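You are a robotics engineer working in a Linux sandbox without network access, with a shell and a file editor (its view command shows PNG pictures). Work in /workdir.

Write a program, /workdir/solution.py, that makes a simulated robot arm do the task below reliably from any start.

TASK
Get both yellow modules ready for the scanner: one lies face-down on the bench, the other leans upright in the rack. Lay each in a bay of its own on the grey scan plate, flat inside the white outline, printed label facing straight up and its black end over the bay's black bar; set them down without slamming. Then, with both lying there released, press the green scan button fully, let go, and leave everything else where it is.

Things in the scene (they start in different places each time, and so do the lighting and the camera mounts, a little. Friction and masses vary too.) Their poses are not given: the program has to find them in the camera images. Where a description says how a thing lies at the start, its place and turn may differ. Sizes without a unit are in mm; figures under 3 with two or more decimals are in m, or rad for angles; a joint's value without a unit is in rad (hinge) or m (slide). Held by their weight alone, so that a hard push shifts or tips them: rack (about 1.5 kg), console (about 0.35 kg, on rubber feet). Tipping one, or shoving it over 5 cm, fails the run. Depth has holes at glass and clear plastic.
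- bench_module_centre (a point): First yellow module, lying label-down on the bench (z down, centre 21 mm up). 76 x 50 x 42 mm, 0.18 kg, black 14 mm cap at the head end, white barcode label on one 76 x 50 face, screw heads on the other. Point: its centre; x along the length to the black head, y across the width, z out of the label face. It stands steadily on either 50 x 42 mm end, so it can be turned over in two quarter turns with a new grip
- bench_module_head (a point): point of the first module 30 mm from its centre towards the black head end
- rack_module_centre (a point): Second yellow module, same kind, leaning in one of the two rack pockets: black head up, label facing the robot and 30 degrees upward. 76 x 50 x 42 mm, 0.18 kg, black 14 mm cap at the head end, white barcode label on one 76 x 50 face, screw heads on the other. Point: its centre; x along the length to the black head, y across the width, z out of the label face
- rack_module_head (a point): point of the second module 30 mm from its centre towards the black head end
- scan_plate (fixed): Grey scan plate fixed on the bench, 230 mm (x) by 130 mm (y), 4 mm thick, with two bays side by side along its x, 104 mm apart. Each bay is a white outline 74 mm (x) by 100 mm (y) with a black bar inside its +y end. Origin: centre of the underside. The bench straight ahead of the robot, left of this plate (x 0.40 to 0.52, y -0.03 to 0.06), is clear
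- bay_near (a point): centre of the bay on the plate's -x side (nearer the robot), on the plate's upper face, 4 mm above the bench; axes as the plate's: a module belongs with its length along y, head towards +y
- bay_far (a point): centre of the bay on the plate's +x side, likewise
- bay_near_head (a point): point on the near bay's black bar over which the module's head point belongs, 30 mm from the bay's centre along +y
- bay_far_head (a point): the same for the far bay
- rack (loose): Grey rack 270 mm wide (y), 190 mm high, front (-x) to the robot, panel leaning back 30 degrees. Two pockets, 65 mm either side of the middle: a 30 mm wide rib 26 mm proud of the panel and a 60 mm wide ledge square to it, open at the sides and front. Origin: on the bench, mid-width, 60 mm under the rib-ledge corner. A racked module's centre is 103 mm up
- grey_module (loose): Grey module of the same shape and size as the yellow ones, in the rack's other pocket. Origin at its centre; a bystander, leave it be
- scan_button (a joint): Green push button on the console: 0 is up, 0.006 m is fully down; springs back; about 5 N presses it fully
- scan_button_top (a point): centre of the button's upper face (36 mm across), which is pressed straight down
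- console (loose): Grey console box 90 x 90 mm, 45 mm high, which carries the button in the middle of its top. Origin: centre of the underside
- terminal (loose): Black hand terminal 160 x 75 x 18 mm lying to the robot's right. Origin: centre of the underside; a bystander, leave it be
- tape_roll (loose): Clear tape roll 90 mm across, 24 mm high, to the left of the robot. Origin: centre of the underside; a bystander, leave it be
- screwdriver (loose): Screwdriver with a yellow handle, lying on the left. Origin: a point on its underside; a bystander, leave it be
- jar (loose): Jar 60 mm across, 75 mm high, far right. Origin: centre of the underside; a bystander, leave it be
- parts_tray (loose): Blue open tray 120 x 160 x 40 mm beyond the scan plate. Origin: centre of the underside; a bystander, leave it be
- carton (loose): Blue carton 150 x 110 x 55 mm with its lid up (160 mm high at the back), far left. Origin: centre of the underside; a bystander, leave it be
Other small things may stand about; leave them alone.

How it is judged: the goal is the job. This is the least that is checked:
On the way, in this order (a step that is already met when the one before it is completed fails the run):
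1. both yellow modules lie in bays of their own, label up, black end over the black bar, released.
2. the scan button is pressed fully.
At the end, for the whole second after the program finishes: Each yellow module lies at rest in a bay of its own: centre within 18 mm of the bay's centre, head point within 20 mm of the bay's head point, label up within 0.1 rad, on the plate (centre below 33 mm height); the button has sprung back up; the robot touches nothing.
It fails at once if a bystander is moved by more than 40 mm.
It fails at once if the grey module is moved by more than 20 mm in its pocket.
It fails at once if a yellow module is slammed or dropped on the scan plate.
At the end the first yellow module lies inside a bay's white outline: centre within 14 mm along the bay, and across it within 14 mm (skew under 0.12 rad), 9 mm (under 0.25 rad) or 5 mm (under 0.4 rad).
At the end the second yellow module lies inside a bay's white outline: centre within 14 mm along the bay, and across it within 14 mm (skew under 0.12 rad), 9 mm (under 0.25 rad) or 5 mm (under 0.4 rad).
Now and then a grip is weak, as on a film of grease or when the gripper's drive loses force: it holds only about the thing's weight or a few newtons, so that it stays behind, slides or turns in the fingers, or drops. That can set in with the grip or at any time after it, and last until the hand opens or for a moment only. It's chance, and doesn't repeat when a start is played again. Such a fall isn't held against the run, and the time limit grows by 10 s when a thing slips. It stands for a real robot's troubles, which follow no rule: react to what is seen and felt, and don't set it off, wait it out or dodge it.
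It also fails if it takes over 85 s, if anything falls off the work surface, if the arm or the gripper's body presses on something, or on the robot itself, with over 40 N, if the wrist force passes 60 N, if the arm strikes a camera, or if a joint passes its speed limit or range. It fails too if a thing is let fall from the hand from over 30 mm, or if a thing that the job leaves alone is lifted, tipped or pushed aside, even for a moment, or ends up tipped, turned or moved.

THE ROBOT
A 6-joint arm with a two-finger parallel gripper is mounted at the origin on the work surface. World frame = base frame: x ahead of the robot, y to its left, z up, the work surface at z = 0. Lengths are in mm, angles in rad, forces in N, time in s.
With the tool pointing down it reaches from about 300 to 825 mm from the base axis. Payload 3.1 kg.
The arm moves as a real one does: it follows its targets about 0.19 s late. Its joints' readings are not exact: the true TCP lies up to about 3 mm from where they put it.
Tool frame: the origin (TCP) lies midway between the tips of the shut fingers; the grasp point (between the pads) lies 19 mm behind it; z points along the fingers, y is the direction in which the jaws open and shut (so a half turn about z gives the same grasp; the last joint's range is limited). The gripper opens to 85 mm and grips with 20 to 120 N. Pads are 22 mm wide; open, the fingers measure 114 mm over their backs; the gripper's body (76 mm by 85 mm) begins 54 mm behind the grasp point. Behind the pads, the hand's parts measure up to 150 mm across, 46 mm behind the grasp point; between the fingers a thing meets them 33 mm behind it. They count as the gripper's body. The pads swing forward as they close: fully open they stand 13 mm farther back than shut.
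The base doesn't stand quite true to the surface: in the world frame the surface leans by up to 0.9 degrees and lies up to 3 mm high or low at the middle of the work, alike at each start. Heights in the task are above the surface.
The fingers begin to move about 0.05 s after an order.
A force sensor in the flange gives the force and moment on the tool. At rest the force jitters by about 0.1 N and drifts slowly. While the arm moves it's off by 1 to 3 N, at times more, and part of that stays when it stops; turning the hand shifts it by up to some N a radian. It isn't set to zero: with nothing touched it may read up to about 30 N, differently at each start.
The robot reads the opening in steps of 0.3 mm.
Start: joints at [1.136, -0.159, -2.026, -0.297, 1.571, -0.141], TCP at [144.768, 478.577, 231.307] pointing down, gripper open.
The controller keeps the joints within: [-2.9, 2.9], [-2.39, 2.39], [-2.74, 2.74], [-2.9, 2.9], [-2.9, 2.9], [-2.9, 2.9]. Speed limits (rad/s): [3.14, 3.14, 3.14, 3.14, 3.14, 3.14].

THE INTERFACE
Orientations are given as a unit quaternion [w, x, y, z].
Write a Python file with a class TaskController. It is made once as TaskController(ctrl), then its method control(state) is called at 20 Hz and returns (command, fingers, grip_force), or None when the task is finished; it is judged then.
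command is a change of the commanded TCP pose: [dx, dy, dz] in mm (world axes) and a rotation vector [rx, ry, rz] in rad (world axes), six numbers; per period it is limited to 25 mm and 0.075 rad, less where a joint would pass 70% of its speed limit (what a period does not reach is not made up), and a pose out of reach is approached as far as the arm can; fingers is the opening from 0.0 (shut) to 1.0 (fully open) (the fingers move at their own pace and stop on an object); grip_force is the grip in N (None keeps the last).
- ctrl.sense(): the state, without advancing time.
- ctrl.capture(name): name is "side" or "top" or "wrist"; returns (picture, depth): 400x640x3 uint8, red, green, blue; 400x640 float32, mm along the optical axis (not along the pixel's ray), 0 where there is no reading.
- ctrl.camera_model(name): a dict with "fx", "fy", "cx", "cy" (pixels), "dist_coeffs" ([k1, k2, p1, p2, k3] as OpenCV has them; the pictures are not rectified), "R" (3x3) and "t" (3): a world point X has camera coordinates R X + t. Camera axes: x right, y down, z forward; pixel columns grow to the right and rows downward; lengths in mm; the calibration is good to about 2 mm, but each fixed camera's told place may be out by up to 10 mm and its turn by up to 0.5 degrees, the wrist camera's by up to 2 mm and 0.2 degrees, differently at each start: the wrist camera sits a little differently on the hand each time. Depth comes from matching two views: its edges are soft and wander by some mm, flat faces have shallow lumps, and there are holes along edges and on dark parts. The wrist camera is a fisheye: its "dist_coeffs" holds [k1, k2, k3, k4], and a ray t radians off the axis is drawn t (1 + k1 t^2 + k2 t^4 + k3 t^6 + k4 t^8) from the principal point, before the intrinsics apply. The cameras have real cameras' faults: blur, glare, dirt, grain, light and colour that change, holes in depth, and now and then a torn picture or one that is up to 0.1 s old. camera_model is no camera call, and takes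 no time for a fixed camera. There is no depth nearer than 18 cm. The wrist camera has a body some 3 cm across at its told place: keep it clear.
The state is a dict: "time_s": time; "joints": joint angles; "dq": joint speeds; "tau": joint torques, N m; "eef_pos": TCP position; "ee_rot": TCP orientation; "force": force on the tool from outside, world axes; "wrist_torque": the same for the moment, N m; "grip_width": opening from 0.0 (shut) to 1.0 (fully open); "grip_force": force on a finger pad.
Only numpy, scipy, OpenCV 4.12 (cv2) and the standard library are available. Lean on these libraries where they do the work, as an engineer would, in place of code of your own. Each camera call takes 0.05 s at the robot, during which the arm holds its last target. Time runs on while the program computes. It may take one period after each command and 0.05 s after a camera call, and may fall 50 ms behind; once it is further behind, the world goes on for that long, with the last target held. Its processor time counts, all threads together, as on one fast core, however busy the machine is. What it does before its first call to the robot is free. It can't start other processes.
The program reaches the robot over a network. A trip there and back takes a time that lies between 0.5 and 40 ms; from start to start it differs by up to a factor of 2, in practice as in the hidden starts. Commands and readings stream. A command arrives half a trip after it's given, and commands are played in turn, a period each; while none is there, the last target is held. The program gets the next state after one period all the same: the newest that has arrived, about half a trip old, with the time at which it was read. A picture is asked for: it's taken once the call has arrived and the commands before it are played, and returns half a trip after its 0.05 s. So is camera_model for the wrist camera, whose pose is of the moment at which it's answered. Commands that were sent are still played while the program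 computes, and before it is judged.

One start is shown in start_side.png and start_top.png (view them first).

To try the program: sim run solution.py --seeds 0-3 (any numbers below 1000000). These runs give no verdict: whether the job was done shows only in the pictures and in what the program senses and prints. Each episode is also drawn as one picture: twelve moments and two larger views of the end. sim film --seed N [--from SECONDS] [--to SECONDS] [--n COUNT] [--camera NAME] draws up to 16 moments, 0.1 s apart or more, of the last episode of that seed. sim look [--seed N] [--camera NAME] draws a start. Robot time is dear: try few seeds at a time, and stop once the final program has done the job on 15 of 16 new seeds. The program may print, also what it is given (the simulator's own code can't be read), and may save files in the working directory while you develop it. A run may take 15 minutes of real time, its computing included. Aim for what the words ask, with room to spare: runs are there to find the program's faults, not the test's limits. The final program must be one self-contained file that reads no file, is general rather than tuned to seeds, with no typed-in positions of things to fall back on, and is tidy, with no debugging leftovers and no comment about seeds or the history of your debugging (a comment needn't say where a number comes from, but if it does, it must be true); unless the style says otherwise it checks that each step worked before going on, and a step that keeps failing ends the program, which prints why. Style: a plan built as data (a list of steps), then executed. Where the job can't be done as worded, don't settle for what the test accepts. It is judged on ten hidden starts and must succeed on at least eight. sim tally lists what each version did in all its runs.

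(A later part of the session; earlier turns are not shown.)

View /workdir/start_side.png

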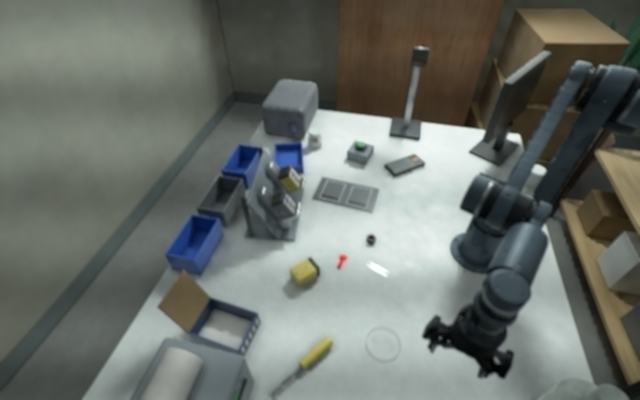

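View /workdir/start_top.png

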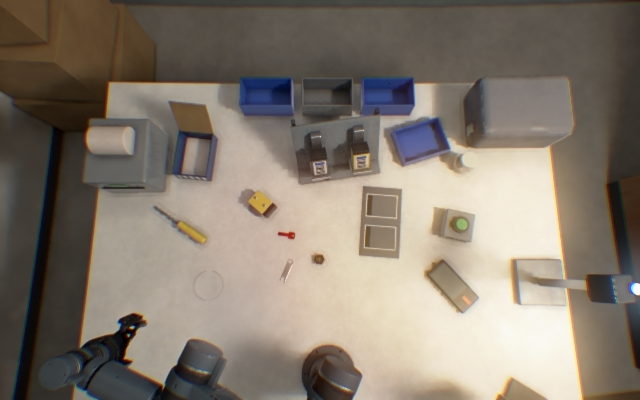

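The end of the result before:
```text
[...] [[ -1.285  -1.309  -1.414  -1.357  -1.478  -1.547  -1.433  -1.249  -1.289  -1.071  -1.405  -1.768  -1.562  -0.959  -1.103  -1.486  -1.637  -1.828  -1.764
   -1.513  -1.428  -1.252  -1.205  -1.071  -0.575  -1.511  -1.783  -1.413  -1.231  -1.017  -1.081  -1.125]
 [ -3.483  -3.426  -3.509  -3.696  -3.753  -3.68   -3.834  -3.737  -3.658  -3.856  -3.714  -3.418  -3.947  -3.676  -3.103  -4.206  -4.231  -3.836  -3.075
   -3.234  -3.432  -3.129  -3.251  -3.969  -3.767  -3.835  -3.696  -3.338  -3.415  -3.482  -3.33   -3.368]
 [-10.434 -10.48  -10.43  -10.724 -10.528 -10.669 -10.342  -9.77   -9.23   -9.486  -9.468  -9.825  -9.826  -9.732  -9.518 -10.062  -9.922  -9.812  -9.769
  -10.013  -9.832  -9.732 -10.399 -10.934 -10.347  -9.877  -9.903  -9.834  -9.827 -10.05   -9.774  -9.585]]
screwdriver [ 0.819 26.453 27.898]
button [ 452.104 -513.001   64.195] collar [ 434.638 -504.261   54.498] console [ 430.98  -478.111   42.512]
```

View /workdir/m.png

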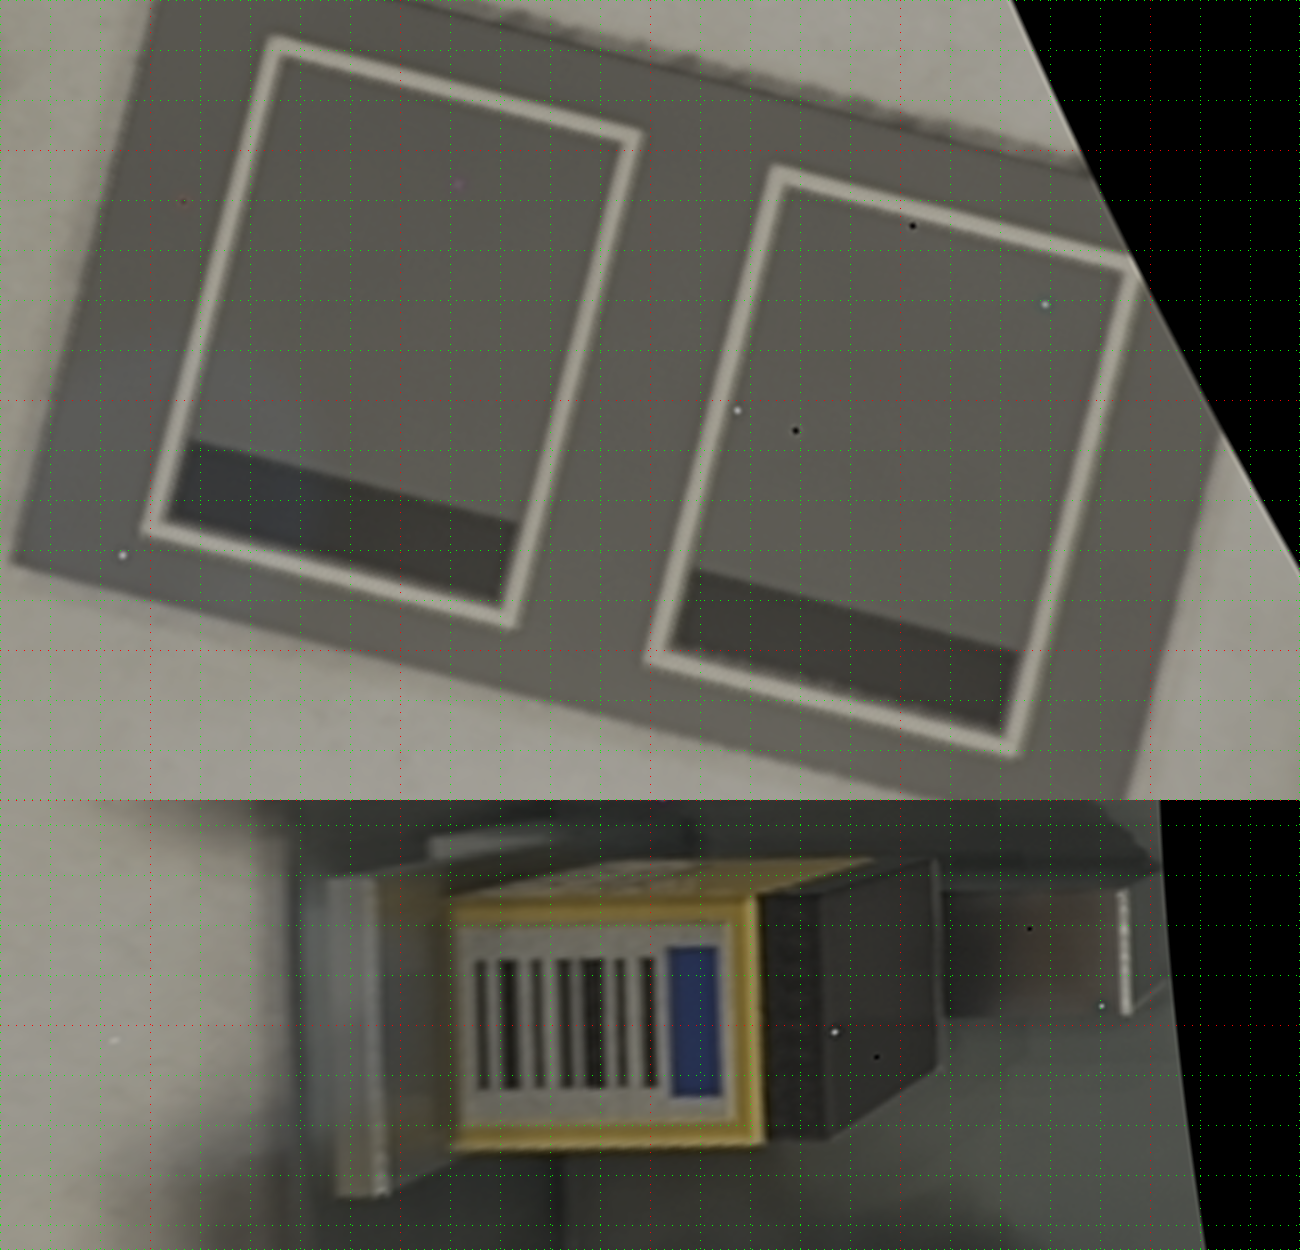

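```bash
cd /workdir; cat > solution.py <<'EOF'
"""Lay two yellow modules label-up in the scan plate's bays, then press the scan button.

The job is a list of steps (Job.plan). Each step checks its own result, and one that keeps
failing ends the program with the reason printed. A module reaches its bay by transfers: it is
picked with a slanted grip and set down turned, if need be first on its end on the clear part of
the bench. Every transfer is checked for the whole arm against a map made from the depth pictures.

Lengths are in mm, angles in rad, and poses are 4 x 4 matrices in the world frame.
"""
import itertools
from dataclasses import dataclass
from functools import cached_property, partial
from typing import Callable

import cv2
import numpy as np
from scipy import ndimage, optimize
from scipy.spatial.transform import Rotation

cv2.setNumThreads(1)

PERIOD = 0.05
UP = np.array([0.0, 0.0, 1.0])

# Arm and hand
SHOULDER_HEIGHT, UPPER_ARM, FOREARM = 234.23, 338.05, 356.35
WRIST_OFFSET, WRIST_LINK, TOOL_LENGTH = 70.29, 207.65, 232.51
START_TCP, START_YAW = (144.768, 478.577, 231.307), 1.277
FULL_OPENING, OPENING = 85.0, 72.0
GRIP_FORCE = 70.0
GRIP_DEPTH = 44.0  # how far behind the TCP a held module may reach
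MAX_TILT = np.radians(61)

# Things
HALF = np.array([38.0, 25.0, 21.0])  # half size of a module
CAP_START = 24.0  # the black cap covers module x from here on
PLATE_THICKNESS, BAY_OFFSETS = 4.0, (-52.0, 52.0)
BUTTON_RADIUS, BUTTON_TRAVEL = 18.0, 6.0
CLEAR_SPOTS = [(435, 15), (460, 15), (485, 15)]  # in the area that the task says is clear

# Motion
STANDOFF, HOVER = 100.0, 35.0
FAST, APPROACH, LOWER, CREEP = 420.0, 130.0, 70.0, 14.0  # mm/s
TURN_SPEED, JOINT_SPEED = 1.35, 1.8  # rad/s
LEAST_CLEARANCE, GOOD_CLEARANCE = 3.0, 18.0
TOUCH_FORCE, PRESS_FORCE, BUMP_FORCE = 4.0, 12.0, 16.0


class StepFailed(Exception):
    """A step did not have the result it should have."""


class JobFailed(Exception):
    """A step kept failing, or there is no safe way to go on."""


# ---------------------------------------------------------------- geometry

def pose(rotation=np.eye(3), position=(0, 0, 0)):
    """Pose(s) from rotation matrices and positions."""
    rotation, position = np.asarray(rotation), np.asarray(position)
    out = np.zeros(np.broadcast_shapes(rotation.shape[:-2], position.shape[:-1]) + (4, 4))
    out[..., :3, :3], out[..., :3, 3], out[..., 3, 3] = rotation, position, 1
    return out


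def turn(rotvec):
    return Rotation.from_rotvec(rotvec).as_matrix()


def raised(poses, height):
    return pose(position=height * UP) @ poses


def backed_off(tools, distance):
    return tools @ pose(position=-distance * UP)


def to_world(poses, points):
    return points @ np.swapaxes(poses[..., :3, :3], -1, -2) + poses[..., None, :3, 3]


def to_local(frame, points):
    return (points - frame[:3, 3]) @ frame[:3, :3]


def difference(a, b):
    """Distance and angle between two poses."""
    cosine = (np.sum(a[:3, :3] * b[:3, :3]) - 1) / 2
    return np.linalg.norm(a[:3, 3] - b[:3, 3]), np.arccos(np.clip(cosine, -1, 1))


def module_distance(module, points):
    """Signed distance of points from a module's surface."""
    excess = np.abs(to_local(module, points)) - HALF
    return np.linalg.norm(np.maximum(excess, 0), axis=-1) + np.minimum(excess.max(-1), 0)


def half_height(module):
    """How far a module's centre lies above its lowest corner."""
    return np.abs(module[..., 2, :3]) @ HALF


def levelled(module):
    """The nearest pose that lies flat on a face, and the angle to it."""
    axis = np.argmax(np.abs(module[2, :3]))
    normal = module[:3, axis] * np.sign(module[2, axis])
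    correction, _ = Rotation.align_vectors([UP], [normal])
    return pose(correction.as_matrix() @ module[:3, :3], module[:3, 3]), correction.magnitude()


BOX_TURNS = Rotation.create_group("O").as_matrix().round()
POINT_DOWN = np.diag([1.0, -1.0, -1.0])


# ---------------------------------------------------------------- arm model

def solve_arm(tools):
    """Joint angles for tool poses, whether they are usable, and points along the arm."""
    x, y, z, tcp = (tools[..., :3, i] for i in range(4))
    hand_root = tcp - TOOL_LENGTH * z
    radius = np.maximum(np.hypot(hand_root[..., 0], hand_root[..., 1]), WRIST_OFFSET)
    q1 = np.arctan2(hand_root[..., 1], hand_root[..., 0]) - np.arcsin(WRIST_OFFSET / radius)
    outward = np.stack([np.cos(q1), np.sin(q1), 0 * q1], -1)
    sideways = np.cross(UP, outward)

    def direction(angle):
        return np.sin(angle)[..., None] * outward + np.cos(angle)[..., None] * UP

    pitch = np.arctan2(-z[..., 2], np.sum(z * outward, -1))
    link = direction(pitch)
    q5 = np.arccos(np.clip(-np.sum(z * sideways, -1), -1, 1))
    q6 = np.arctan2(-np.sum(link * y, -1), np.sum(link * x, -1))
    wrist = hand_root - WRIST_LINK * link
    reach, rise = np.sum(wrist * outward, -1), wrist[..., 2] - SHOULDER_HEIGHT
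    cosine = (reach**2 + rise**2 - UPPER_ARM**2 - FOREARM**2) / (2 * UPPER_ARM * FOREARM)
    bend = np.arccos(np.clip(cosine, -1, 1))
    q2 = np.arctan2(reach, rise) - np.arctan2(FOREARM * np.sin(bend), UPPER_ARM + FOREARM * np.cos(bend))
    joints = np.stack([q1, q2, -bend, pitch - q2 - bend, q5, q6], -1)
    usable = ((bend > 0.4) & (bend < 2.62) & (np.abs(q5 - np.pi / 2) < 1.15) & (np.abs(q6) < 2.8)
              & ((reach > 135) | (rise > 150)))

    elbow = SHOULDER_HEIGHT * UP + UPPER_ARM * direction(q2)
    drum = wrist - WRIST_OFFSET * sideways
    points = ([drum + share * (elbow - drum) + 12 * sideways for share in (0.15, 0.27, 0.4, 0.55)]
              + [drum + along * sideways for along in (-40, -10, 20, 50, 75)]
              + [wrist + along * link for along in (50, 90, 130, 170)]
              + [tcp - behind * z for behind in (160, 195, 232, 268)])
    return joints, usable, np.stack(points, -2)


ARM_RADII = np.repeat([35.0, 48.0, 40.0, 42.0], [4, 5, 4, 4]) + 6  # with a margin


def hand_spheres():
    """Spheres (x, y, z, radius) that cover the hand at OPENING, and its camera."""
    quarter = [(4.5, 43, -15, 8), (4.5, 43, -27, 8), (4.5, 43, -39, 8),  # pad
               (0, 47, -55, 15), (0, 57, -62, 12), (0, 57, -80, 12), (0, 55, -100, 15),  # links
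               (9, 32, -68, 11), (28, 0, -83, 10), (26, 25, -83, 10),  # palm
               (18, 22, -95, 21), (0, 15, -125, 40)]
    spheres = {(a * x, b * y, z, r) for x, y, z, r in quarter for a in (-1, 1) for b in (-1, 1)}
    return np.array(sorted(spheres) + [(68, 8, -140, 30)], float)


HAND = hand_spheres()
LOAD = np.array([(*p, 12.0) for p in itertools.product((-29, 0, 29), (-16, 16), (-12, 12))])


def tool_pose(coords):
    """Tool poses from rows of (x, y, z, tilt about x, tilt about y, yaw)."""
    coords = np.asarray(coords, float)
    tilt = turn(coords[..., [3, 4, 5]] * [1, 1, 0])
    return pose(tilt @ turn(coords[..., 5:] * UP) @ POINT_DOWN, coords[..., :3])


def tool_coords(tool):
    """Inverse of tool_pose, with the yaw unwound to suit the last joint's range."""
    tilt, _ = Rotation.align_vectors([tool[:3, 2]], [-UP])
    x = tilt.inv().apply(tool[:3, 0])
    joints = solve_arm(tool)[0]
    near = joints[0] - joints[5]
    yaw = near + (np.arctan2(x[1], x[0]) - near + np.pi) % (2 * np.pi) - np.pi
    return np.r_[tool[:3, 3], tilt.as_rotvec()[:2], yaw]


def trajectory(waypoints, speed):
    """Tool poses, one a period, that pass smoothly along the waypoints within the speed limits."""
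    corners = np.array([tool_coords(tool) for tool in waypoints])
    path = np.vstack([np.linspace(a, b, 12, endpoint=False) for a, b in itertools.pairwise(corners)]
                     + [corners[-1]])
    tools = tool_pose(path)
    rotations = Rotation.from_matrix(tools[:, :3, :3])
    durations = np.max([np.linalg.norm(np.diff(path[:, :3], axis=0), axis=1) / speed,
                        (rotations[1:] * rotations[:-1].inv()).magnitude() / TURN_SPEED,
                        np.abs(np.diff(solve_arm(tools)[0], axis=0)).max(1) / JOINT_SPEED], 0)
    times = np.r_[0, np.cumsum(durations + 1e-6)]
    ramp = 1 + int(speed / 90)
    ticks = np.arange(1 - ramp, np.ceil(times[-1] / PERIOD) + ramp + 1) * PERIOD
    samples = np.stack([np.interp(ticks, times, column) for column in path.T], -1)
    return tool_pose(ndimage.uniform_filter1d(samples, 2 * ramp + 1, axis=0, mode="nearest"))


# ---------------------------------------------------------------- cameras

class Lens:
    """Pixel rays and projection of one camera."""

    def __init__(self, model, fisheye):
        self.fisheye = fisheye
        self.matrix = np.array([[model["fx"], 0, model["cx"]], [0, model["fy"], model["cy"]], [0, 0, 1.0]])
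        self.distortion = np.array(model["dist_coeffs"], float)
        pixels = np.dstack(np.meshgrid(np.arange(640.0), np.arange(400.0))).reshape(-1, 1, 2)
        undistort = cv2.fisheye.undistortPoints if fisheye else cv2.undistortPoints
        flat = undistort(pixels, self.matrix, self.distortion).reshape(400, 640, 2)
        self.rays = np.dstack([flat, np.ones((400, 640))]).astype(np.float32)

    def project(self, points):
        flat = points[..., :2] / np.maximum(points[..., 2:], 1.0)
        if self.fisheye:
            pixels = cv2.fisheye.distortPoints(flat.reshape(-1, 1, 2), self.matrix, self.distortion)
            return pixels.reshape(flat.shape)
        square = np.sum(flat**2, -1, keepdims=True)
        flat = flat * (1 + self.distortion[0] * square + self.distortion[1] * square**2)
        return flat * np.diag(self.matrix)[:2] + self.matrix[:2, 2]


class View:
    """One picture with its depth and the camera's pose."""

    FINGER_ROW = 255  # the hand can hide the wrist picture from this row down

    def __init__(self, picture, depth, model, lens):
        self.picture, self.depth, self.lens = picture, depth, lens
        self.camera = np.linalg.inv(pose(model["R"], model["t"]))
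        self.origin = self.camera[:3, 3]

    @cached_property
    def rays(self):
        return cv2.transform(self.lens.rays, self.camera[:3, :3])

    @cached_property
    def points(self):
        return self.rays * self.depth[..., None] + self.origin.astype(np.float32)

    @cached_property
    def solid(self):
        """Pixels with a depth that is not smeared across an edge."""
        kernel = np.ones((3, 3), np.uint8)
        nearest = cv2.erode(np.where(self.depth > 0, self.depth, np.float32(1e4)), kernel)
        return (self.depth > 0) & (cv2.dilate(self.depth, kernel) - nearest < 0.025 * self.depth)

    @cached_property
    def colours(self):
        """Red, green and blue, balanced on the picture's bright and nearly grey parts."""
        picture = cv2.medianBlur(self.picture, 3).astype(np.float32)
        sample = picture[::8, ::8].reshape(-1, 3)
        grey = sample[sample.min(1) > 0.62 * sample.max(1)]
        if len(grey) > 50:
            picture /= np.median(grey[grey[:, 1] >= np.median(grey[:, 1])], axis=0) + 1
        else:
            picture /= 128
        return cv2.split(picture)

    @cached_property
    def yellow(self):
        red, green, blue = self.colours
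        return (np.minimum(red, green) - blue > 0.22 * np.maximum(red, green) + 0.03) & (green > 0.66 * red)

    @cached_property
    def green(self):
        red, green, blue = self.colours
        return green - np.maximum(red, blue) > 0.1 * green + 0.02

    def project(self, points):
        return self.lens.project(to_local(self.camera, points)).astype(np.float32)


def filled_hull(mask):
    out = np.zeros(mask.shape, np.uint8)
    if mask.any():
        cv2.fillConvexPoly(out, cv2.convexHull(cv2.findNonZero(mask.astype(np.uint8))), 1)
    return out > 0


class Bench:
    """The work surface as a plane, fitted to depth."""

    def __init__(self, views):
        points = np.vstack([view.points[::6, ::6][view.solid[::6, ::6]] for view in views])
        points = points[(np.abs(points - [480, 0, 0]) < [280, 520, 25]).all(1)]
        if len(points) < 500:
            raise StepFailed("the bench does not show in the depth pictures")
        rows = np.c_[points[:, :2], np.ones(len(points))]
        self.plane = np.array([0, 0, np.median(points[:, 2])])
        for band in (10, 6, 4, 3):
            near = np.abs(rows @ self.plane - points[:, 2]) < band
            self.plane = np.linalg.lstsq(rows[near], points[near, 2], rcond=None)[0]

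    def level(self, points):
        """The bench's z under the points."""
        return points[..., 0] * self.plane[0] + points[..., 1] * self.plane[1] + self.plane[2]

    def height(self, points):
        return points[..., 2] - self.level(points)

    def point(self, xy, height):
        return np.concatenate([xy, self.level(xy)[..., None] + height], -1)


# ---------------------------------------------------------------- finding the plate and the button

def plate_template(frame, cell, size):
    """The plate's brightness on a square grid, with the plate at a 2 x 3 frame (mm from the middle)."""
    drawing = np.ones((320, 320), np.float32)

    def paint(x, y, half_x, half_y, shade):
        drawing[160 + x - half_x:160 + x + half_x, 160 + y - half_y:160 + y + half_y] = shade

    paint(0, 0, 115, 65, 0.6)
    for offset in map(int, BAY_OFFSETS):
        paint(offset, 0, 39, 52, 1.1)
        paint(offset, 0, 35, 48, 0.6)
        paint(offset, 40, 35, 8, 0.35)
    drawing = cv2.GaussianBlur(drawing, None, 0.6 * cell)
    warp = cv2.getRotationMatrix2D((159.5, 159.5), np.degrees(frame), 1 / cell)
    warp[:, 2] += (size - 320) / 2
    return cv2.warpAffine(drawing, warp, (size, size), borderValue=1.0)


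def fine_detail(image, known, cell):
    """Log brightness without its slow changes, so that light and shadow do not count."""
    weight = known.astype(np.float32)
    log = np.log(image) * weight
    sigma = 7 / cell
    return (log - cv2.GaussianBlur(log, None, sigma) / (cv2.GaussianBlur(weight, None, sigma) + 1e-4)) * weight


def plan_view(view, bench, middle, cell, size):
    """Fine detail of a square of the plate's plane; rows run along x and columns along y."""
    steps = (np.arange(size) - (size - 1) / 2) * cell
    grid = np.dstack(np.meshgrid(middle[0] + steps, middle[1] + steps, indexing="ij"))
    pixels = view.project(bench.point(grid, PLATE_THICKNESS))
    grey = cv2.GaussianBlur(cv2.cvtColor(view.picture, cv2.COLOR_RGB2GRAY), None, 0.7).astype(np.float32) + 4
    hidden = (view.depth > 0) & (bench.height(view.points) > 22)
    if view.lens.fisheye:
        hidden[View.FINGER_ROW:] |= view.depth[View.FINGER_ROW:] == 0
    hidden = cv2.dilate(hidden.astype(np.uint8), np.ones((5, 5), np.uint8))
    known = cv2.remap(hidden, pixels, None, cv2.INTER_NEAREST, borderValue=1) == 0
    return fine_detail(cv2.remap(grey, pixels, None, cv2.INTER_LINEAR, borderValue=1.0), known, cell)


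def match_plate(view, bench, middle, span, yaws, cell):
    """Best match of the plate within span of middle: its score, centre and yaw."""
    size = int(280 / cell)
    slack = int(span / cell)
    detail = plan_view(view, bench, middle, cell, size + 2 * slack)
    matches = []
    for yaw in yaws:
        template = plate_template(yaw, cell, size)
        template = fine_detail(template, np.ones_like(template), cell)
        scores = cv2.matchTemplate(np.clip(detail, -0.3, 0.3), template, cv2.TM_CCORR) / np.sum(template**2)
        _, score, _, (column, row) = cv2.minMaxLoc(scores)
        matches.append((score, middle + (np.array([row, column]) - slack) * cell, yaw))
    return max(matches, key=lambda match: match[0])


def find_plate(view, bench, near=None):
    """Pose of the plate's upper face, or None."""
    if near is None:
        _, centre, yaw = match_plate(view, bench, view.origin[:2] + [80, 0], 260, np.arange(-0.8, 0.81, 0.08), 4.0)
        span = 10
    else:
        centre, yaw, span = near[:2, 3], np.arctan2(near[1, 0], near[0, 0]), 35
    _, centre, yaw = match_plate(view, bench, centre, span, yaw + np.linspace(-0.05, 0.05, 5), 2.0)
    score, centre, yaw = match_plate(view, bench, centre, 3, yaw + np.linspace(-0.016, 0.016, 5), 1.0)
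    return pose(turn(yaw * UP), bench.point(centre, PLATE_THICKNESS)) if score > 0.25 else None


def find_button(view, bench):
    """Centre of the green button's upper face, or None."""
    heights = bench.height(view.points)
    count, labels = cv2.connectedComponents(view.green.astype(np.uint8))
    candidates = view.solid & view.green & (heights > 45) & (heights < 85)
    sizes = np.bincount(labels[candidates], minlength=count)
    for label in np.argsort(-sizes)[:3]:
        if sizes[label] < 40:
            break
        top = np.percentile(view.points[candidates & (labels == label)][:, 2], 65)
        rays = view.rays[filled_hull(labels == label)]
        outline = (view.origin + rays * ((top - view.origin[2]) / rays[:, 2:]))[:, :2]
        centre = outline.mean(0)
        radius = np.sqrt(2 * np.mean(np.sum((outline - centre) ** 2, 1)))
        if abs(radius - BUTTON_RADIUS) < 5:
            return np.r_[centre, top]
    return None


# ---------------------------------------------------------------- finding the modules

def cast_rays(module, origin, rays):
    """For each ray: whether it meets the module, at what depth, and if on the body or on its yellow."""
    start, direction = to_local(module, origin), (rays @ module[:3, :3]).T + 1e-9
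    middle, spread = -start[:, None] / direction, HALF[:, None] / np.abs(direction)
    depth = (middle - spread).max(0)
    hit = depth < (middle + spread).min(0)
    x, y, z = start[:, None] + depth * direction
    body = hit & (x < CAP_START)
    label = (z > HALF[2] - 0.01) & (np.abs(y) < 20) & (np.abs(x + 9) < 27)
    return hit, depth, body, body & ~label


class Sighting:
    """The pixels in and around one yellow patch, against which module poses are scored."""

    def __init__(self, view, patch):
        hull = filled_hull(patch)
        self.origin = view.origin
        self.surface = view.points[hull & view.solid].astype(float)
        left, top, width, height = cv2.boundingRect(hull.astype(np.uint8))
        margin = int(28 * view.lens.matrix[0, 0] / np.median(view.depth[patch]))
        stride = max(1, round(np.sqrt((width + 2 * margin) * (height + 2 * margin) / 3000)))
        chosen = np.zeros_like(hull)
        chosen[max(top - margin, 0):top + height + margin:stride,
               max(left - margin, 0):left + width + margin:stride] = True
        chosen[View.FINGER_ROW:] &= (hull | (view.depth > 0))[View.FINGER_ROW:]
        self.rays, self.depth = view.rays[chosen].astype(float), view.depth[chosen]
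        self.hull, self.yellow, self.measured = hull[chosen], view.yellow[chosen], view.solid[chosen]

    def cost(self, module):
        """Near -0.5 for a perfect fit, above 0 for a wrong one."""
        hit, depth, body, yellow = cast_rays(module, self.origin, self.rays)
        misfit = np.minimum(((depth - self.depth) / 5) ** 2, np.where(depth < self.depth, 2.0, 1.0)) - 0.5
        total = (misfit[hit & self.measured].sum() + np.sum(self.hull & ~body)
                 + 0.7 * np.sum(hit & (yellow != self.yellow)))
        return total / max(np.sum(hit | self.hull), 1)

    def guesses(self):
        """Every way the module could lie with a face in the patch's main plane."""
        points = self.surface[::1 + len(self.surface) // 600]
        a, b, c = points[np.random.default_rng(0).integers(len(points), size=(3, 120))]
        normals = np.cross(b - a, c - a)
        lengths = np.linalg.norm(normals, axis=1)
        a, normals = a[lengths > 1], normals[lengths > 1] / lengths[lengths > 1, None]
        if not len(normals):
            return []
        inliers = np.abs(normals @ points.T - np.sum(normals * a, 1)[:, None]) < 1.5
        face = points[inliers[inliers.sum(1).argmax()]]
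        middle = face.mean(0)
        axes = np.linalg.svd(face - middle, full_matrices=False)[2]
        normal = axes[2] * np.sign(axes[2] @ (self.origin - middle))
        axes = np.stack([axes[0], np.cross(normal, axes[0]), normal], 1)
        centre, _, angle = cv2.minAreaRect(((face - middle) @ axes)[:, :2].astype(np.float32))
        middle, axes = middle + axes[:, :2] @ centre, axes @ turn(np.radians(angle) * UP)
        body_centre = np.array([(CAP_START - HALF[0]) / 2, 0, 0])
        body_half = HALF + body_centre
        return [pose(axes @ box, middle - normal * (np.abs(box[2]) @ body_half) - axes @ box @ body_centre)
                for box in BOX_TURNS]

    def refine(self, module, evaluations):
        def moved(change):
            return module @ pose(turn(change[3:] / 45), change[:3])

        result = optimize.minimize(
            lambda change: self.cost(moved(change)), np.zeros(6), method="Nelder-Mead",
            options={"initial_simplex": np.vstack([np.zeros(6), 3 * np.eye(6)]),
                     "maxfev": evaluations, "xatol": 0.2, "fatol": 2e-3})
        return result.fun, moved(result.x)

    def fit(self, expected):
        """Cost and pose of the best fit. An expected pose wins where the picture cannot tell."""
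        starts = sorted(self.guesses(), key=self.cost)[:3]
        fits = [self.refine(start, 50) for start in starts + expected]
        if not fits:
            return np.inf, None

        def surprise(module):
            return 0.0 if any(difference(module, known)[1] < 0.5 for known in expected) else 0.05

        return self.refine(min(fits, key=lambda fit: fit[0] + surprise(fit[1]))[1], 220)


def find_modules(view, bench, expected=(), around=None):
    """(cost, pose) of the modules in a wrist view; with around, only of those near that point."""
    free = view.yellow & view.solid
    points = view.points[free]
    keep = (bench.height(points) > 6) & (bench.height(points) < 220)
    if around is not None:
        keep &= np.linalg.norm(points - around, axis=1) < 85
    found = []
    for _ in range(5):
        tall = keep & (bench.height(points) > 35)
        if tall.sum() < 30:
            break
        cells = np.clip((points[:, :2] + 1000) / 4, 0, 499).astype(int)
        occupied = np.zeros((500, 500), np.uint8)
        occupied[tuple(cells[tall].T)] = 1
        labels = cv2.connectedComponents(cv2.dilate(occupied, np.ones((3, 3), np.uint8)))[1][tuple(cells.T)]
        members = keep & (labels == np.bincount(labels[tall]).argmax())
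        if members.sum() < 60:
            break
        patch = np.zeros_like(free)
        patch[free] = members
        middle = points[members].mean(0)
        cost, module = Sighting(view, patch).fit(
            [known for known in expected if np.linalg.norm(known[:3, 3] - middle) < 55])
        if cost < 0:
            flat, angle = levelled(module)
            resting = angle < 0.12 and bench.height(flat[:3, 3]) < half_height(flat) + 12
            found.append((cost, flat if resting else module))
            explained = keep & (module_distance(module, points) < 8)
            members = explained if explained.sum() > members.sum() / 3 else members
        keep &= ~members
    return found


def fit_held_module(view, tool, hold):
    """Pose of the held module in the tool frame, starting from hold; None if it is not seen there.

    It is too near for depth, but between the pads it can only slide and turn in one plane.
    """
    origin = to_local(tool, view.origin)
    rays = view.lens.rays[2::4, 120:500:4] @ (tool[:3, :3].T @ view.camera[:3, :3]).T
    yellow = view.yellow[2::4, 120:500:4]
    count, labels, stats, _ = cv2.connectedComponentsWithStats(
        cv2.dilate(yellow.astype(np.uint8), np.ones((3, 3), np.uint8)))
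    if count < 2:
        return None
    yellow = yellow & (labels == 1 + stats[1:, cv2.CC_STAT_AREA].argmax())
    rays, hull, yellow = rays.reshape(-1, 3), filled_hull(yellow).ravel(), yellow.ravel()

    def moved(change):
        return pose(turn([0, change[2] / 45, 0]) @ hold[:3, :3], hold[:3, 3] + [change[0], 0, change[1]])

    def cost(change, stride=1):
        _, _, body, expected = cast_rays(moved(change), origin, rays[::stride])
        wrong = np.sum(body != hull[::stride]) + 0.5 * np.sum(expected != yellow[::stride])
        return wrong / max(np.sum(body | hull[::stride]), 1)

    def refine(start):
        return optimize.minimize(cost, start, method="Nelder-Mead", options={
            "initial_simplex": start + np.vstack([np.zeros(3), 3 * np.eye(3)]),
            "maxfev": 70, "xatol": 0.3, "fatol": 2e-3})

    best = refine(np.zeros(3))
    if best.fun > 0.2 or np.abs(best.x).max() > 8:
        grid = itertools.product((-24, -12, 0, 12, 24), (0, 12, 24, 36), range(-60, 61, 15))
        starts = sorted(grid, key=partial(cost, stride=7))[:3]
        best = min([best] + [refine(np.array(start, float)) for start in starts], key=lambda fit: fit.fun)
    return moved(best.x) if best.fun < 0.45 else None


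# ---------------------------------------------------------------- obstacles

class Obstacles:
    """Distance field of all that stands on the bench, apart from the two modules."""

    CELL, CORNER, SHAPE, LAYERS, RANGE = 5.0, np.array([110.0, -720.0]), (150, 270), 60, 16

    def __init__(self, bench, wrist_clouds, top_cloud, modules):
        """Clouds are points with z as height above the bench; the top one fills in what the others miss."""
        self.bench = bench
        modules = [raised(module, -bench.level(module[:3, 3])) for module in modules]
        heights = np.max([self.height_map(cloud, modules, 7) for cloud in wrist_clouds], 0)
        overview = self.height_map(top_cloud, modules, 14)
        heights = np.where(heights > -np.inf, heights, overview)
        unknown = heights == -np.inf
        heights = heights[tuple(ndimage.distance_transform_edt(unknown, return_distances=False, return_indices=True))]
        for module in modules:
            self.fill_under(heights, module)
        self.heights = heights
        layers = np.array([cv2.distanceTransform((heights < max(layer - 0.5, 1.6) * self.CELL).astype(np.uint8),
                                                 cv2.DIST_L2, cv2.DIST_MASK_PRECISE)
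                           for layer in range(self.LAYERS)])
        layers = np.clip(layers - 0.5, 0, self.RANGE) ** 2
        squares = layers.copy()
        for gap in range(1, self.RANGE):
            np.minimum(squares[gap:], layers[:-gap] + gap**2, out=squares[gap:])
        self.field = np.sqrt(squares) * self.CELL

    def cells(self, points):
        cells = np.rint((points[:, :2] - self.CORNER) / self.CELL).astype(int)
        inside = ((cells >= 0) & (cells < self.SHAPE)).all(1)
        return tuple(cells[inside].T), points[inside, 2]

    def height_map(self, cloud, modules, margin):
        """Highest point in each cell, leaving out the modules and lone points."""
        for module in modules:
            near = np.flatnonzero((np.abs(cloud[:, :2] - module[:2, 3]) < 70).all(1) & (cloud[:, 2] > 0))
            cloud = np.delete(cloud, near[module_distance(module, cloud[near]) < margin], axis=0)
        heights = np.full(self.SHAPE, -np.inf, np.float32)
        np.maximum.at(heights, *self.cells(cloud))
        return np.minimum(heights, ndimage.rank_filter(heights, -3, size=3) + 5)

    def fill_under(self, heights, module):
        """Whatever a module rests on is hidden, so count all below it as solid."""
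        grid = np.array(list(itertools.product(*[np.linspace(-h + 3, h - 3, 18) for h in HALF])))
        underside = np.full(self.SHAPE, np.inf, np.float32)
        np.minimum.at(underside, *self.cells(to_world(module, grid)))
        covered = underside < np.inf
        heights[covered] = underside[covered] - 5

    def sphere_clearance(self, centres, radii, modules):
        heights = self.bench.height(centres)
        index = [heights / self.CELL, *np.moveaxis((centres[..., :2] - self.CORNER) / self.CELL, -1, 0)]
        distance = np.minimum(ndimage.map_coordinates(self.field, index, order=1, mode="nearest"), heights)
        for module in modules:
            near = np.abs(centres[..., 1] - module[1, 3]) < 110
            near[near] = np.abs(centres[near] - module[:3, 3]).max(-1) < 110
            distance[near] = np.minimum(distance[near], module_distance(module, centres[near]))
        return (distance - radii).min(-1)

    def clearance(self, tools, modules, hold=None):
        """Least gap between the robot, with its load, and the scene; -inf where the arm cannot go."""
        _, usable, arm = solve_arm(tools)
        centres, radii = [arm, to_world(tools, HAND[:, :3])], [ARM_RADII, HAND[:, 3]]
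        if hold is not None:
            centres.append(to_world(tools @ hold, LOAD[:, :3]))
            radii.append(LOAD[:, 3])
        gaps = self.sphere_clearance(np.concatenate(centres, -2), np.concatenate(radii), modules)
        return np.where(usable, gaps, -np.inf)

    def path(self, start, end, modules, hold=None):
        """The lowest trajectory from start to end that keeps clear."""
        ends = self.clearance(np.array([start, end]), modules, hold)
        best, best_gap = None, -np.inf
        for height in (0, 90, 130, 170, 220, 280, 340):
            over = [raised(tool, max(height - tool[2, 3], 0)) for tool in (start, end)]
            tools = trajectory([start, *over, end], FAST)
            gaps = self.clearance(tools, modules, hold)
            # Close to either end the path need be no clearer than that end is.
            for tool, gap in zip((start, end), ends):
                away = np.linalg.norm(tools[:, :3, 3] - tool[:3, 3], axis=1) + 200 * np.linalg.norm(
                    tools[:, :3, :3] - tool[:3, :3], axis=(1, 2))
                shortfall = GOOD_CLEARANCE + 1 - np.clip(gap, -30, GOOD_CLEARANCE + 1)
                gaps = gaps + shortfall * np.clip(1.5 - away / 80, 0, 1)
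            if gaps.min() > best_gap + 1:
                best, best_gap = tools, gaps.min()
            if best_gap >= GOOD_CLEARANCE:
                break
        if best_gap < 2 * LEAST_CLEARANCE:
            raise StepFailed("there is no clear path")
        return best


# ---------------------------------------------------------------- choosing grips

def grip_table():
    """Tool poses in the module frame: across its width or its thickness, from all round."""
    grips, costs = [], []
    for axis, angle, side in itertools.product((1, 2), np.radians(np.arange(0, 360, 5)), (-1, 1)):
        jaw = np.eye(3)[axis]
        toward_hand = turn(angle * jaw)[:, 0]
        rotation = np.stack([np.cross(toward_hand, side * jaw), side * jaw, -toward_hand], 1)
        grip = pose(rotation, toward_hand * max(np.abs(toward_hand) @ HALF - GRIP_DEPTH, -8))
        camera = to_world(grip, HAND[-1:, :3])[0]
        if abs(camera[3 - axis]) > 0.55 * np.linalg.norm(camera):  # it must see a long face to watch the hold
            grips.append(grip)
            costs.append(0.0 if axis == 1 else 1.0)
    return np.array(grips), np.array(costs)


GRIPS, GRIP_COSTS = grip_table()


@dataclass
class Transfer:
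    """Pick a module with a grip (tool pose in the module's frame) and set it down at target."""
    grip: np.ndarray
    target: np.ndarray
    cost: float


def gap_cost(gaps):
    """Cost, in seconds, of working with so little clearance."""
    shortfall = np.clip(GOOD_CLEARANCE - gaps, 0, GOOD_CLEARANCE)
    return np.where(gaps < LEAST_CLEARANCE, np.inf, 0.02 * shortfall**2)


def contact_costs(obstacles, poses, grips, others):
    """Cost of having the hand round a module, for every module pose and grip."""
    tools = poses[:, None] @ grips
    tilts = np.arccos(np.clip(-tools[..., 2, 2], -1, 1))
    gaps = np.where(tilts < MAX_TILT, np.inf, -np.inf)
    for distance in (0, STANDOFF / 2, STANDOFF):
        live = gaps >= LEAST_CLEARANCE
        gaps[live] = np.minimum(gaps[live], obstacles.clearance(backed_off(tools[live], distance), others))
    return gap_cost(gaps) + tilts**2


def travel_time(a, b):
    """Rough time to move between configurations given as joint angles."""
    return np.linalg.norm((a - b) * [1.5, 1, 1, 0.7, 0.7, 0.7], axis=-1)


def resting_poses(obstacles, rotations, others):
    """Module poses with the given rotations, at every yaw, on the clear spots that are free."""
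    yaws = turn(np.radians(np.arange(0, 360, 30))[:, None] * UP)
    poses = []
    for spot, rotation in itertools.product(CLEAR_SPOTS, rotations):
        centre = obstacles.bench.point(np.array(spot, float), half_height(rotation))
        if all(module_distance(other, centre) > 55 for other in others):
            poses.extend(pose(yaws @ rotation, centre))
    return np.array(poses).reshape(-1, 4, 4)


ON_END = [turn([0, np.pi / 2, 0]), turn([0, -np.pi / 2, 0])]
REGRIP_TIME = 12.0


def plan_transfers(obstacles, tool, module, bays, others):
    """For each bay, the first transfer of the best way there (None if there is no way)."""
    now = solve_arm(tool)[0]
    pick = contact_costs(obstacles, module[None], GRIPS, others)[0] + GRIP_COSTS
    firsts, pick = GRIPS[pick < np.inf], pick[pick < np.inf]
    if not len(firsts):
        return [None] * len(bays)
    pick_joints = solve_arm(module @ firsts)[0]
    pick = pick + travel_time(now, pick_joints)

    best = []
    for bay in bays:
        costs = (pick + contact_costs(obstacles, bay[None], firsts, others)[0]
                 + travel_time(pick_joints, solve_arm(bay @ firsts)[0]))
        best.append(Transfer(firsts[costs.argmin()], bay, costs.min()))

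    rests = resting_poses(obstacles, ON_END + [np.eye(3)], others)
    if len(rests) and max(transfer.cost for transfer in best) > REGRIP_TIME:
        rest_joints = solve_arm(rests[:, None] @ firsts)[0]
        to_rest = pick + contact_costs(obstacles, rests, firsts, others) + travel_time(pick_joints, rest_joints)
        reached = to_rest.min(1) < np.inf
        rests, rest_joints, to_rest = rests[reached], rest_joints[reached], to_rest[reached]
        lay = contact_costs(obstacles, np.array(bays), GRIPS, others)
        seconds, lay = GRIPS[lay.min(0) < np.inf], lay[:, lay.min(0) < np.inf]
        if len(rests) and len(seconds):
            regrip_joints = solve_arm(rests[:, None] @ seconds)[0]
            to_regrip = (to_rest[:, :, None] + contact_costs(obstacles, rests, seconds, others)[:, None]
                         + travel_time(rest_joints[:, :, None], regrip_joints[:, None]) + REGRIP_TIME)
            for index, bay in enumerate(bays):
                costs = to_regrip + (lay[index] + travel_time(regrip_joints, solve_arm(bay @ seconds)[0]))[:, None]
                rest, first, _ = np.unravel_index(costs.argmin(), costs.shape)
                if costs.min() < best[index].cost:
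                    best[index] = Transfer(firsts[first], rests[rest], costs.min())
    return [transfer if transfer.cost < np.inf else None for transfer in best]
EOF
cat > dev/t1.py <<'EOF'
import sys,time; sys.path.insert(0,'dev'); sys.path.insert(0,'.')
from lib import pickle,glob,np,cv2,rot
import solution as S
from solution import *
def draw(v,mods,plate=None,btn=None):
    im=v.picture[...,::-1].copy(); im=np.clip(im*(170/np.median(im)),0,255).astype('u1')
    C=np.array(list(itertools.product((-1,1),repeat=3)))*HALF
    for m in mods:
        p=v.project(to_world(m,C))
        for i,j in itertools.combinations(range(8),2):
            if (C[i]!=C[j]).sum()==1: cv2.line(im,tuple((p[i]*16).astype(int)),tuple((p[j]*16).astype(int)),(0,0,255) if C[i,0]>0 and C[j,0]>0 else (255,0,0) if C[i,2]>0 and C[j,2]>0 else (0,200,0),1,cv2.LINE_AA,4)
    if plate is not None:
        for o in BAY_OFFSETS:
            p=v.project(to_world(plate,np.array([[o-37,-50,0],[o+37,-50,0],[o+37,50,0],[o-37,50,0.]])))
            cv2.polylines(im,[(p*16).astype(int)],True,(0,0,255),1,cv2.LINE_AA,4)
    if btn is not None: cv2.circle(im,tuple(v.project(btn[None])[0].astype(int)),3,(0,0,255),-1)
    return im
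if __name__=='__main__':
  rows=[]
  for s in (8,9,11,13,21,24,27,16):
    log,pics=pickle.load(open(f'data/sv{s}.pkl','rb'))
    t=time.time(); LT=Lens(pics[0][3],False); LW=Lens(pics[2][3],True); t1=time.time()
    top=View(*pics[0][1:4],LT); W=[View(*p[1:4],LW) for p in pics[2:]]
    b=Bench(W); bt=Bench([top]); t2=time.time()
    pl=find_plate(W[1],b); t3=time.time(); pt=find_plate(top,bt,pl) if pl is not None else None
    btn=find_button(W[1],b); t4=time.time()
    M=[find_modules(v,b) for v in W]; t5=time.time()
    print(s,b.plane*[1e3,1e3,1],'times',np.diff([t,t1,t2,t3,t4,t5]),'btn',btn)
    for p in (pl,pt): print('  plate',None if p is None else (p[:3,3],np.arctan2(p[1,0],p[0,0]).round(3)))
    for mm in M:
        for c,m in mm: print('  ',round(c,2),m[:3,3],m[:3,0],m[:3,2])
    rows.append(np.hstack([draw(W[0],[m for c,m in M[0]])[:300],draw(W[1],[m for c,m in M[1]],pl,btn)[:300],draw(top,[],pt)[50:350]]))
  cv2.imwrite('m.png',np.vstack(rows[:4]));cv2.imwrite('m2.png',np.vstack(rows[4:]))
EOF
export OPENBLAS_NUM_THREADS=1; python3 dev/t1.py
```

```text
8 [-4.855  3.832  0.995] times [0.053 0.022 0.055 0.042 0.401] btn [ 468.437 -465.21    64.454]
  plate (array([ 478.952, -293.557,    1.545]), np.float64(0.017))
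  plate (array([ 475.952, -298.557,    9.619]), np.float64(0.017))
   -0.33 [441.749 164.855  20.37 ] [ 0.088 -0.996  0.   ] [ 0. -0. -1.]
   -0.14 [ 584.423 -108.315   99.607] [ 0.521 -0.13   0.844] [-0.817  0.212  0.537]
   -0.2 [ 583.919 -110.15   100.853] [ 0.512 -0.13   0.849] [-0.825  0.204  0.528]
9 [-1.441  4.462  1.242] times [0.044 0.011 0.048 0.038 0.316] btn [ 460.943 -488.076   66.06 ]
  plate (array([ 468.947, -295.559,    3.248]), np.float64(0.118))
  plate None
   -0.31 [468.259 339.19   23.295] [ 0.195 -0.981 -0.   ] [ 0.  0. -1.]
   -0.19 [588.34  -91.498 102.303] [ 0.532 -0.015  0.847] [-0.847 -0.002  0.532]
   -0.21 [585.751 -95.173 102.43 ] [0.511 0.016 0.859] [-0.859 -0.011  0.511]
11 [-4.903  3.577  2.582] times [0.035 0.011 0.049 0.039 0.291] btn [ 420.228 -471.402   66.12 ]
  plate (array([ 490.934, -313.545,    3.053]), np.float64(-0.168))
  plate None
   -0.27 [359.454 281.117  22.812] [ 0.073 -0.997  0.   ] [ 0.  0. -1.]
   -0.25 [553.654 100.198 102.857] [ 0.53  -0.015  0.848] [-0.847  0.027  0.53 ]
   -0.27 [551.553  96.533 100.822] [0.52  0.053 0.853] [-0.854  0.004  0.52 ]
13 [ 0.945  4.543 -1.378] times [0.028 0.01  0.049 0.04  0.204] btn [ 506.695 -351.397   64.78 ]
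  plate (array([ 616.938, -102.552,    2.74 ]), np.float64(0.135))
  plate (array([621.938, -95.552,   8.6  ]), np.float64(0.135))
   -0.18 [403.289 382.91   21.848] [-0.309 -0.951  0.   ] [ 0.  0. -1.]
   -0.28 [570.509 222.341 103.581] [ 0.522 -0.078  0.849] [-0.847  0.074  0.527]
21 [-4.344  3.822  0.174] times [0.032 0.012 0.052 0.039 0.36 ] btn [ 491.195 -487.44    63.785]
  plate (array([ 400.933, -292.545,    1.314]), np.float64(-0.447))
  plate (array([ 404.933, -282.545,   10.103]), np.float64(-0.455))
   -0.25 [524.428 303.524  20.343] [-0.053 -0.999 -0.   ] [-0. -0. -1.]
   -0.16 [533.007 -61.371 100.93 ] [ 0.516 -0.106  0.85 ] [-0.836  0.155  0.526]
   -0.15 [531.266 -62.102 101.115] [ 0.519 -0.09   0.85 ] [-0.841  0.124  0.526]
24 [-0.787  5.357  1.128] times [0.029 0.011 0.051 0.04  0.26 ] btn [ 529.551 -357.791   65.727]
  plate (array([ 565.931, -105.552,    4.117]), np.float64(0.177))
  plate (array([554.931, -93.552,  -0.911]), np.float64(0.169))
   -0.31 [526.741 185.712  22.02 ] [ 0.101 -0.995 -0.   ] [ 0.  0. -1.]
   -0.28 [641.272  83.89  102.223] [ 0.552 -0.034  0.833] [-0.828  0.098  0.552]
   -0.31 [639.583  79.627 103.72 ] [ 0.518 -0.04   0.854] [-0.852  0.059  0.52 ]
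27 [-4.764  3.731 -0.87 ] times [0.031 0.011 0.051 0.04  0.215] btn None
  plate (array([ 454.94, -244.55,    0.05]), np.float64(-0.265))
  plate (array([ 459.94 , -247.55 ,    2.342]), np.float64(-0.265))
   -0.26 [555.404 243.109  18.911] [ 0.126 -0.992  0.   ] [-0. -0. -1.]
   -0.31 [662.386 191.66  100.618] [0.628 0.054 0.777] [-0.778  0.093  0.622]
16 [-5.521  4.454  0.789] times [0.029 0.011 0.05  0.04  0.427] btn [ 429.224 -428.151   63.176]
  plate (array([ 411.935, -277.548,    1.279]), np.float64(-0.097))
  plate (array([ 403.935, -285.548,    4.801]), np.float64(-0.105))
   -0.3 [454.783  76.71   19.379] [-0.416 -0.909  0.   ] [-0.  0. -1.]
   -0.2 [567.852 -41.394 101.099] [ 0.527 -0.048  0.849] [-0.843  0.098  0.529]
   -0.28 [452.639  76.26   18.62 ] [-0.409 -0.913 -0.   ] [-0.  0. -1.]
```

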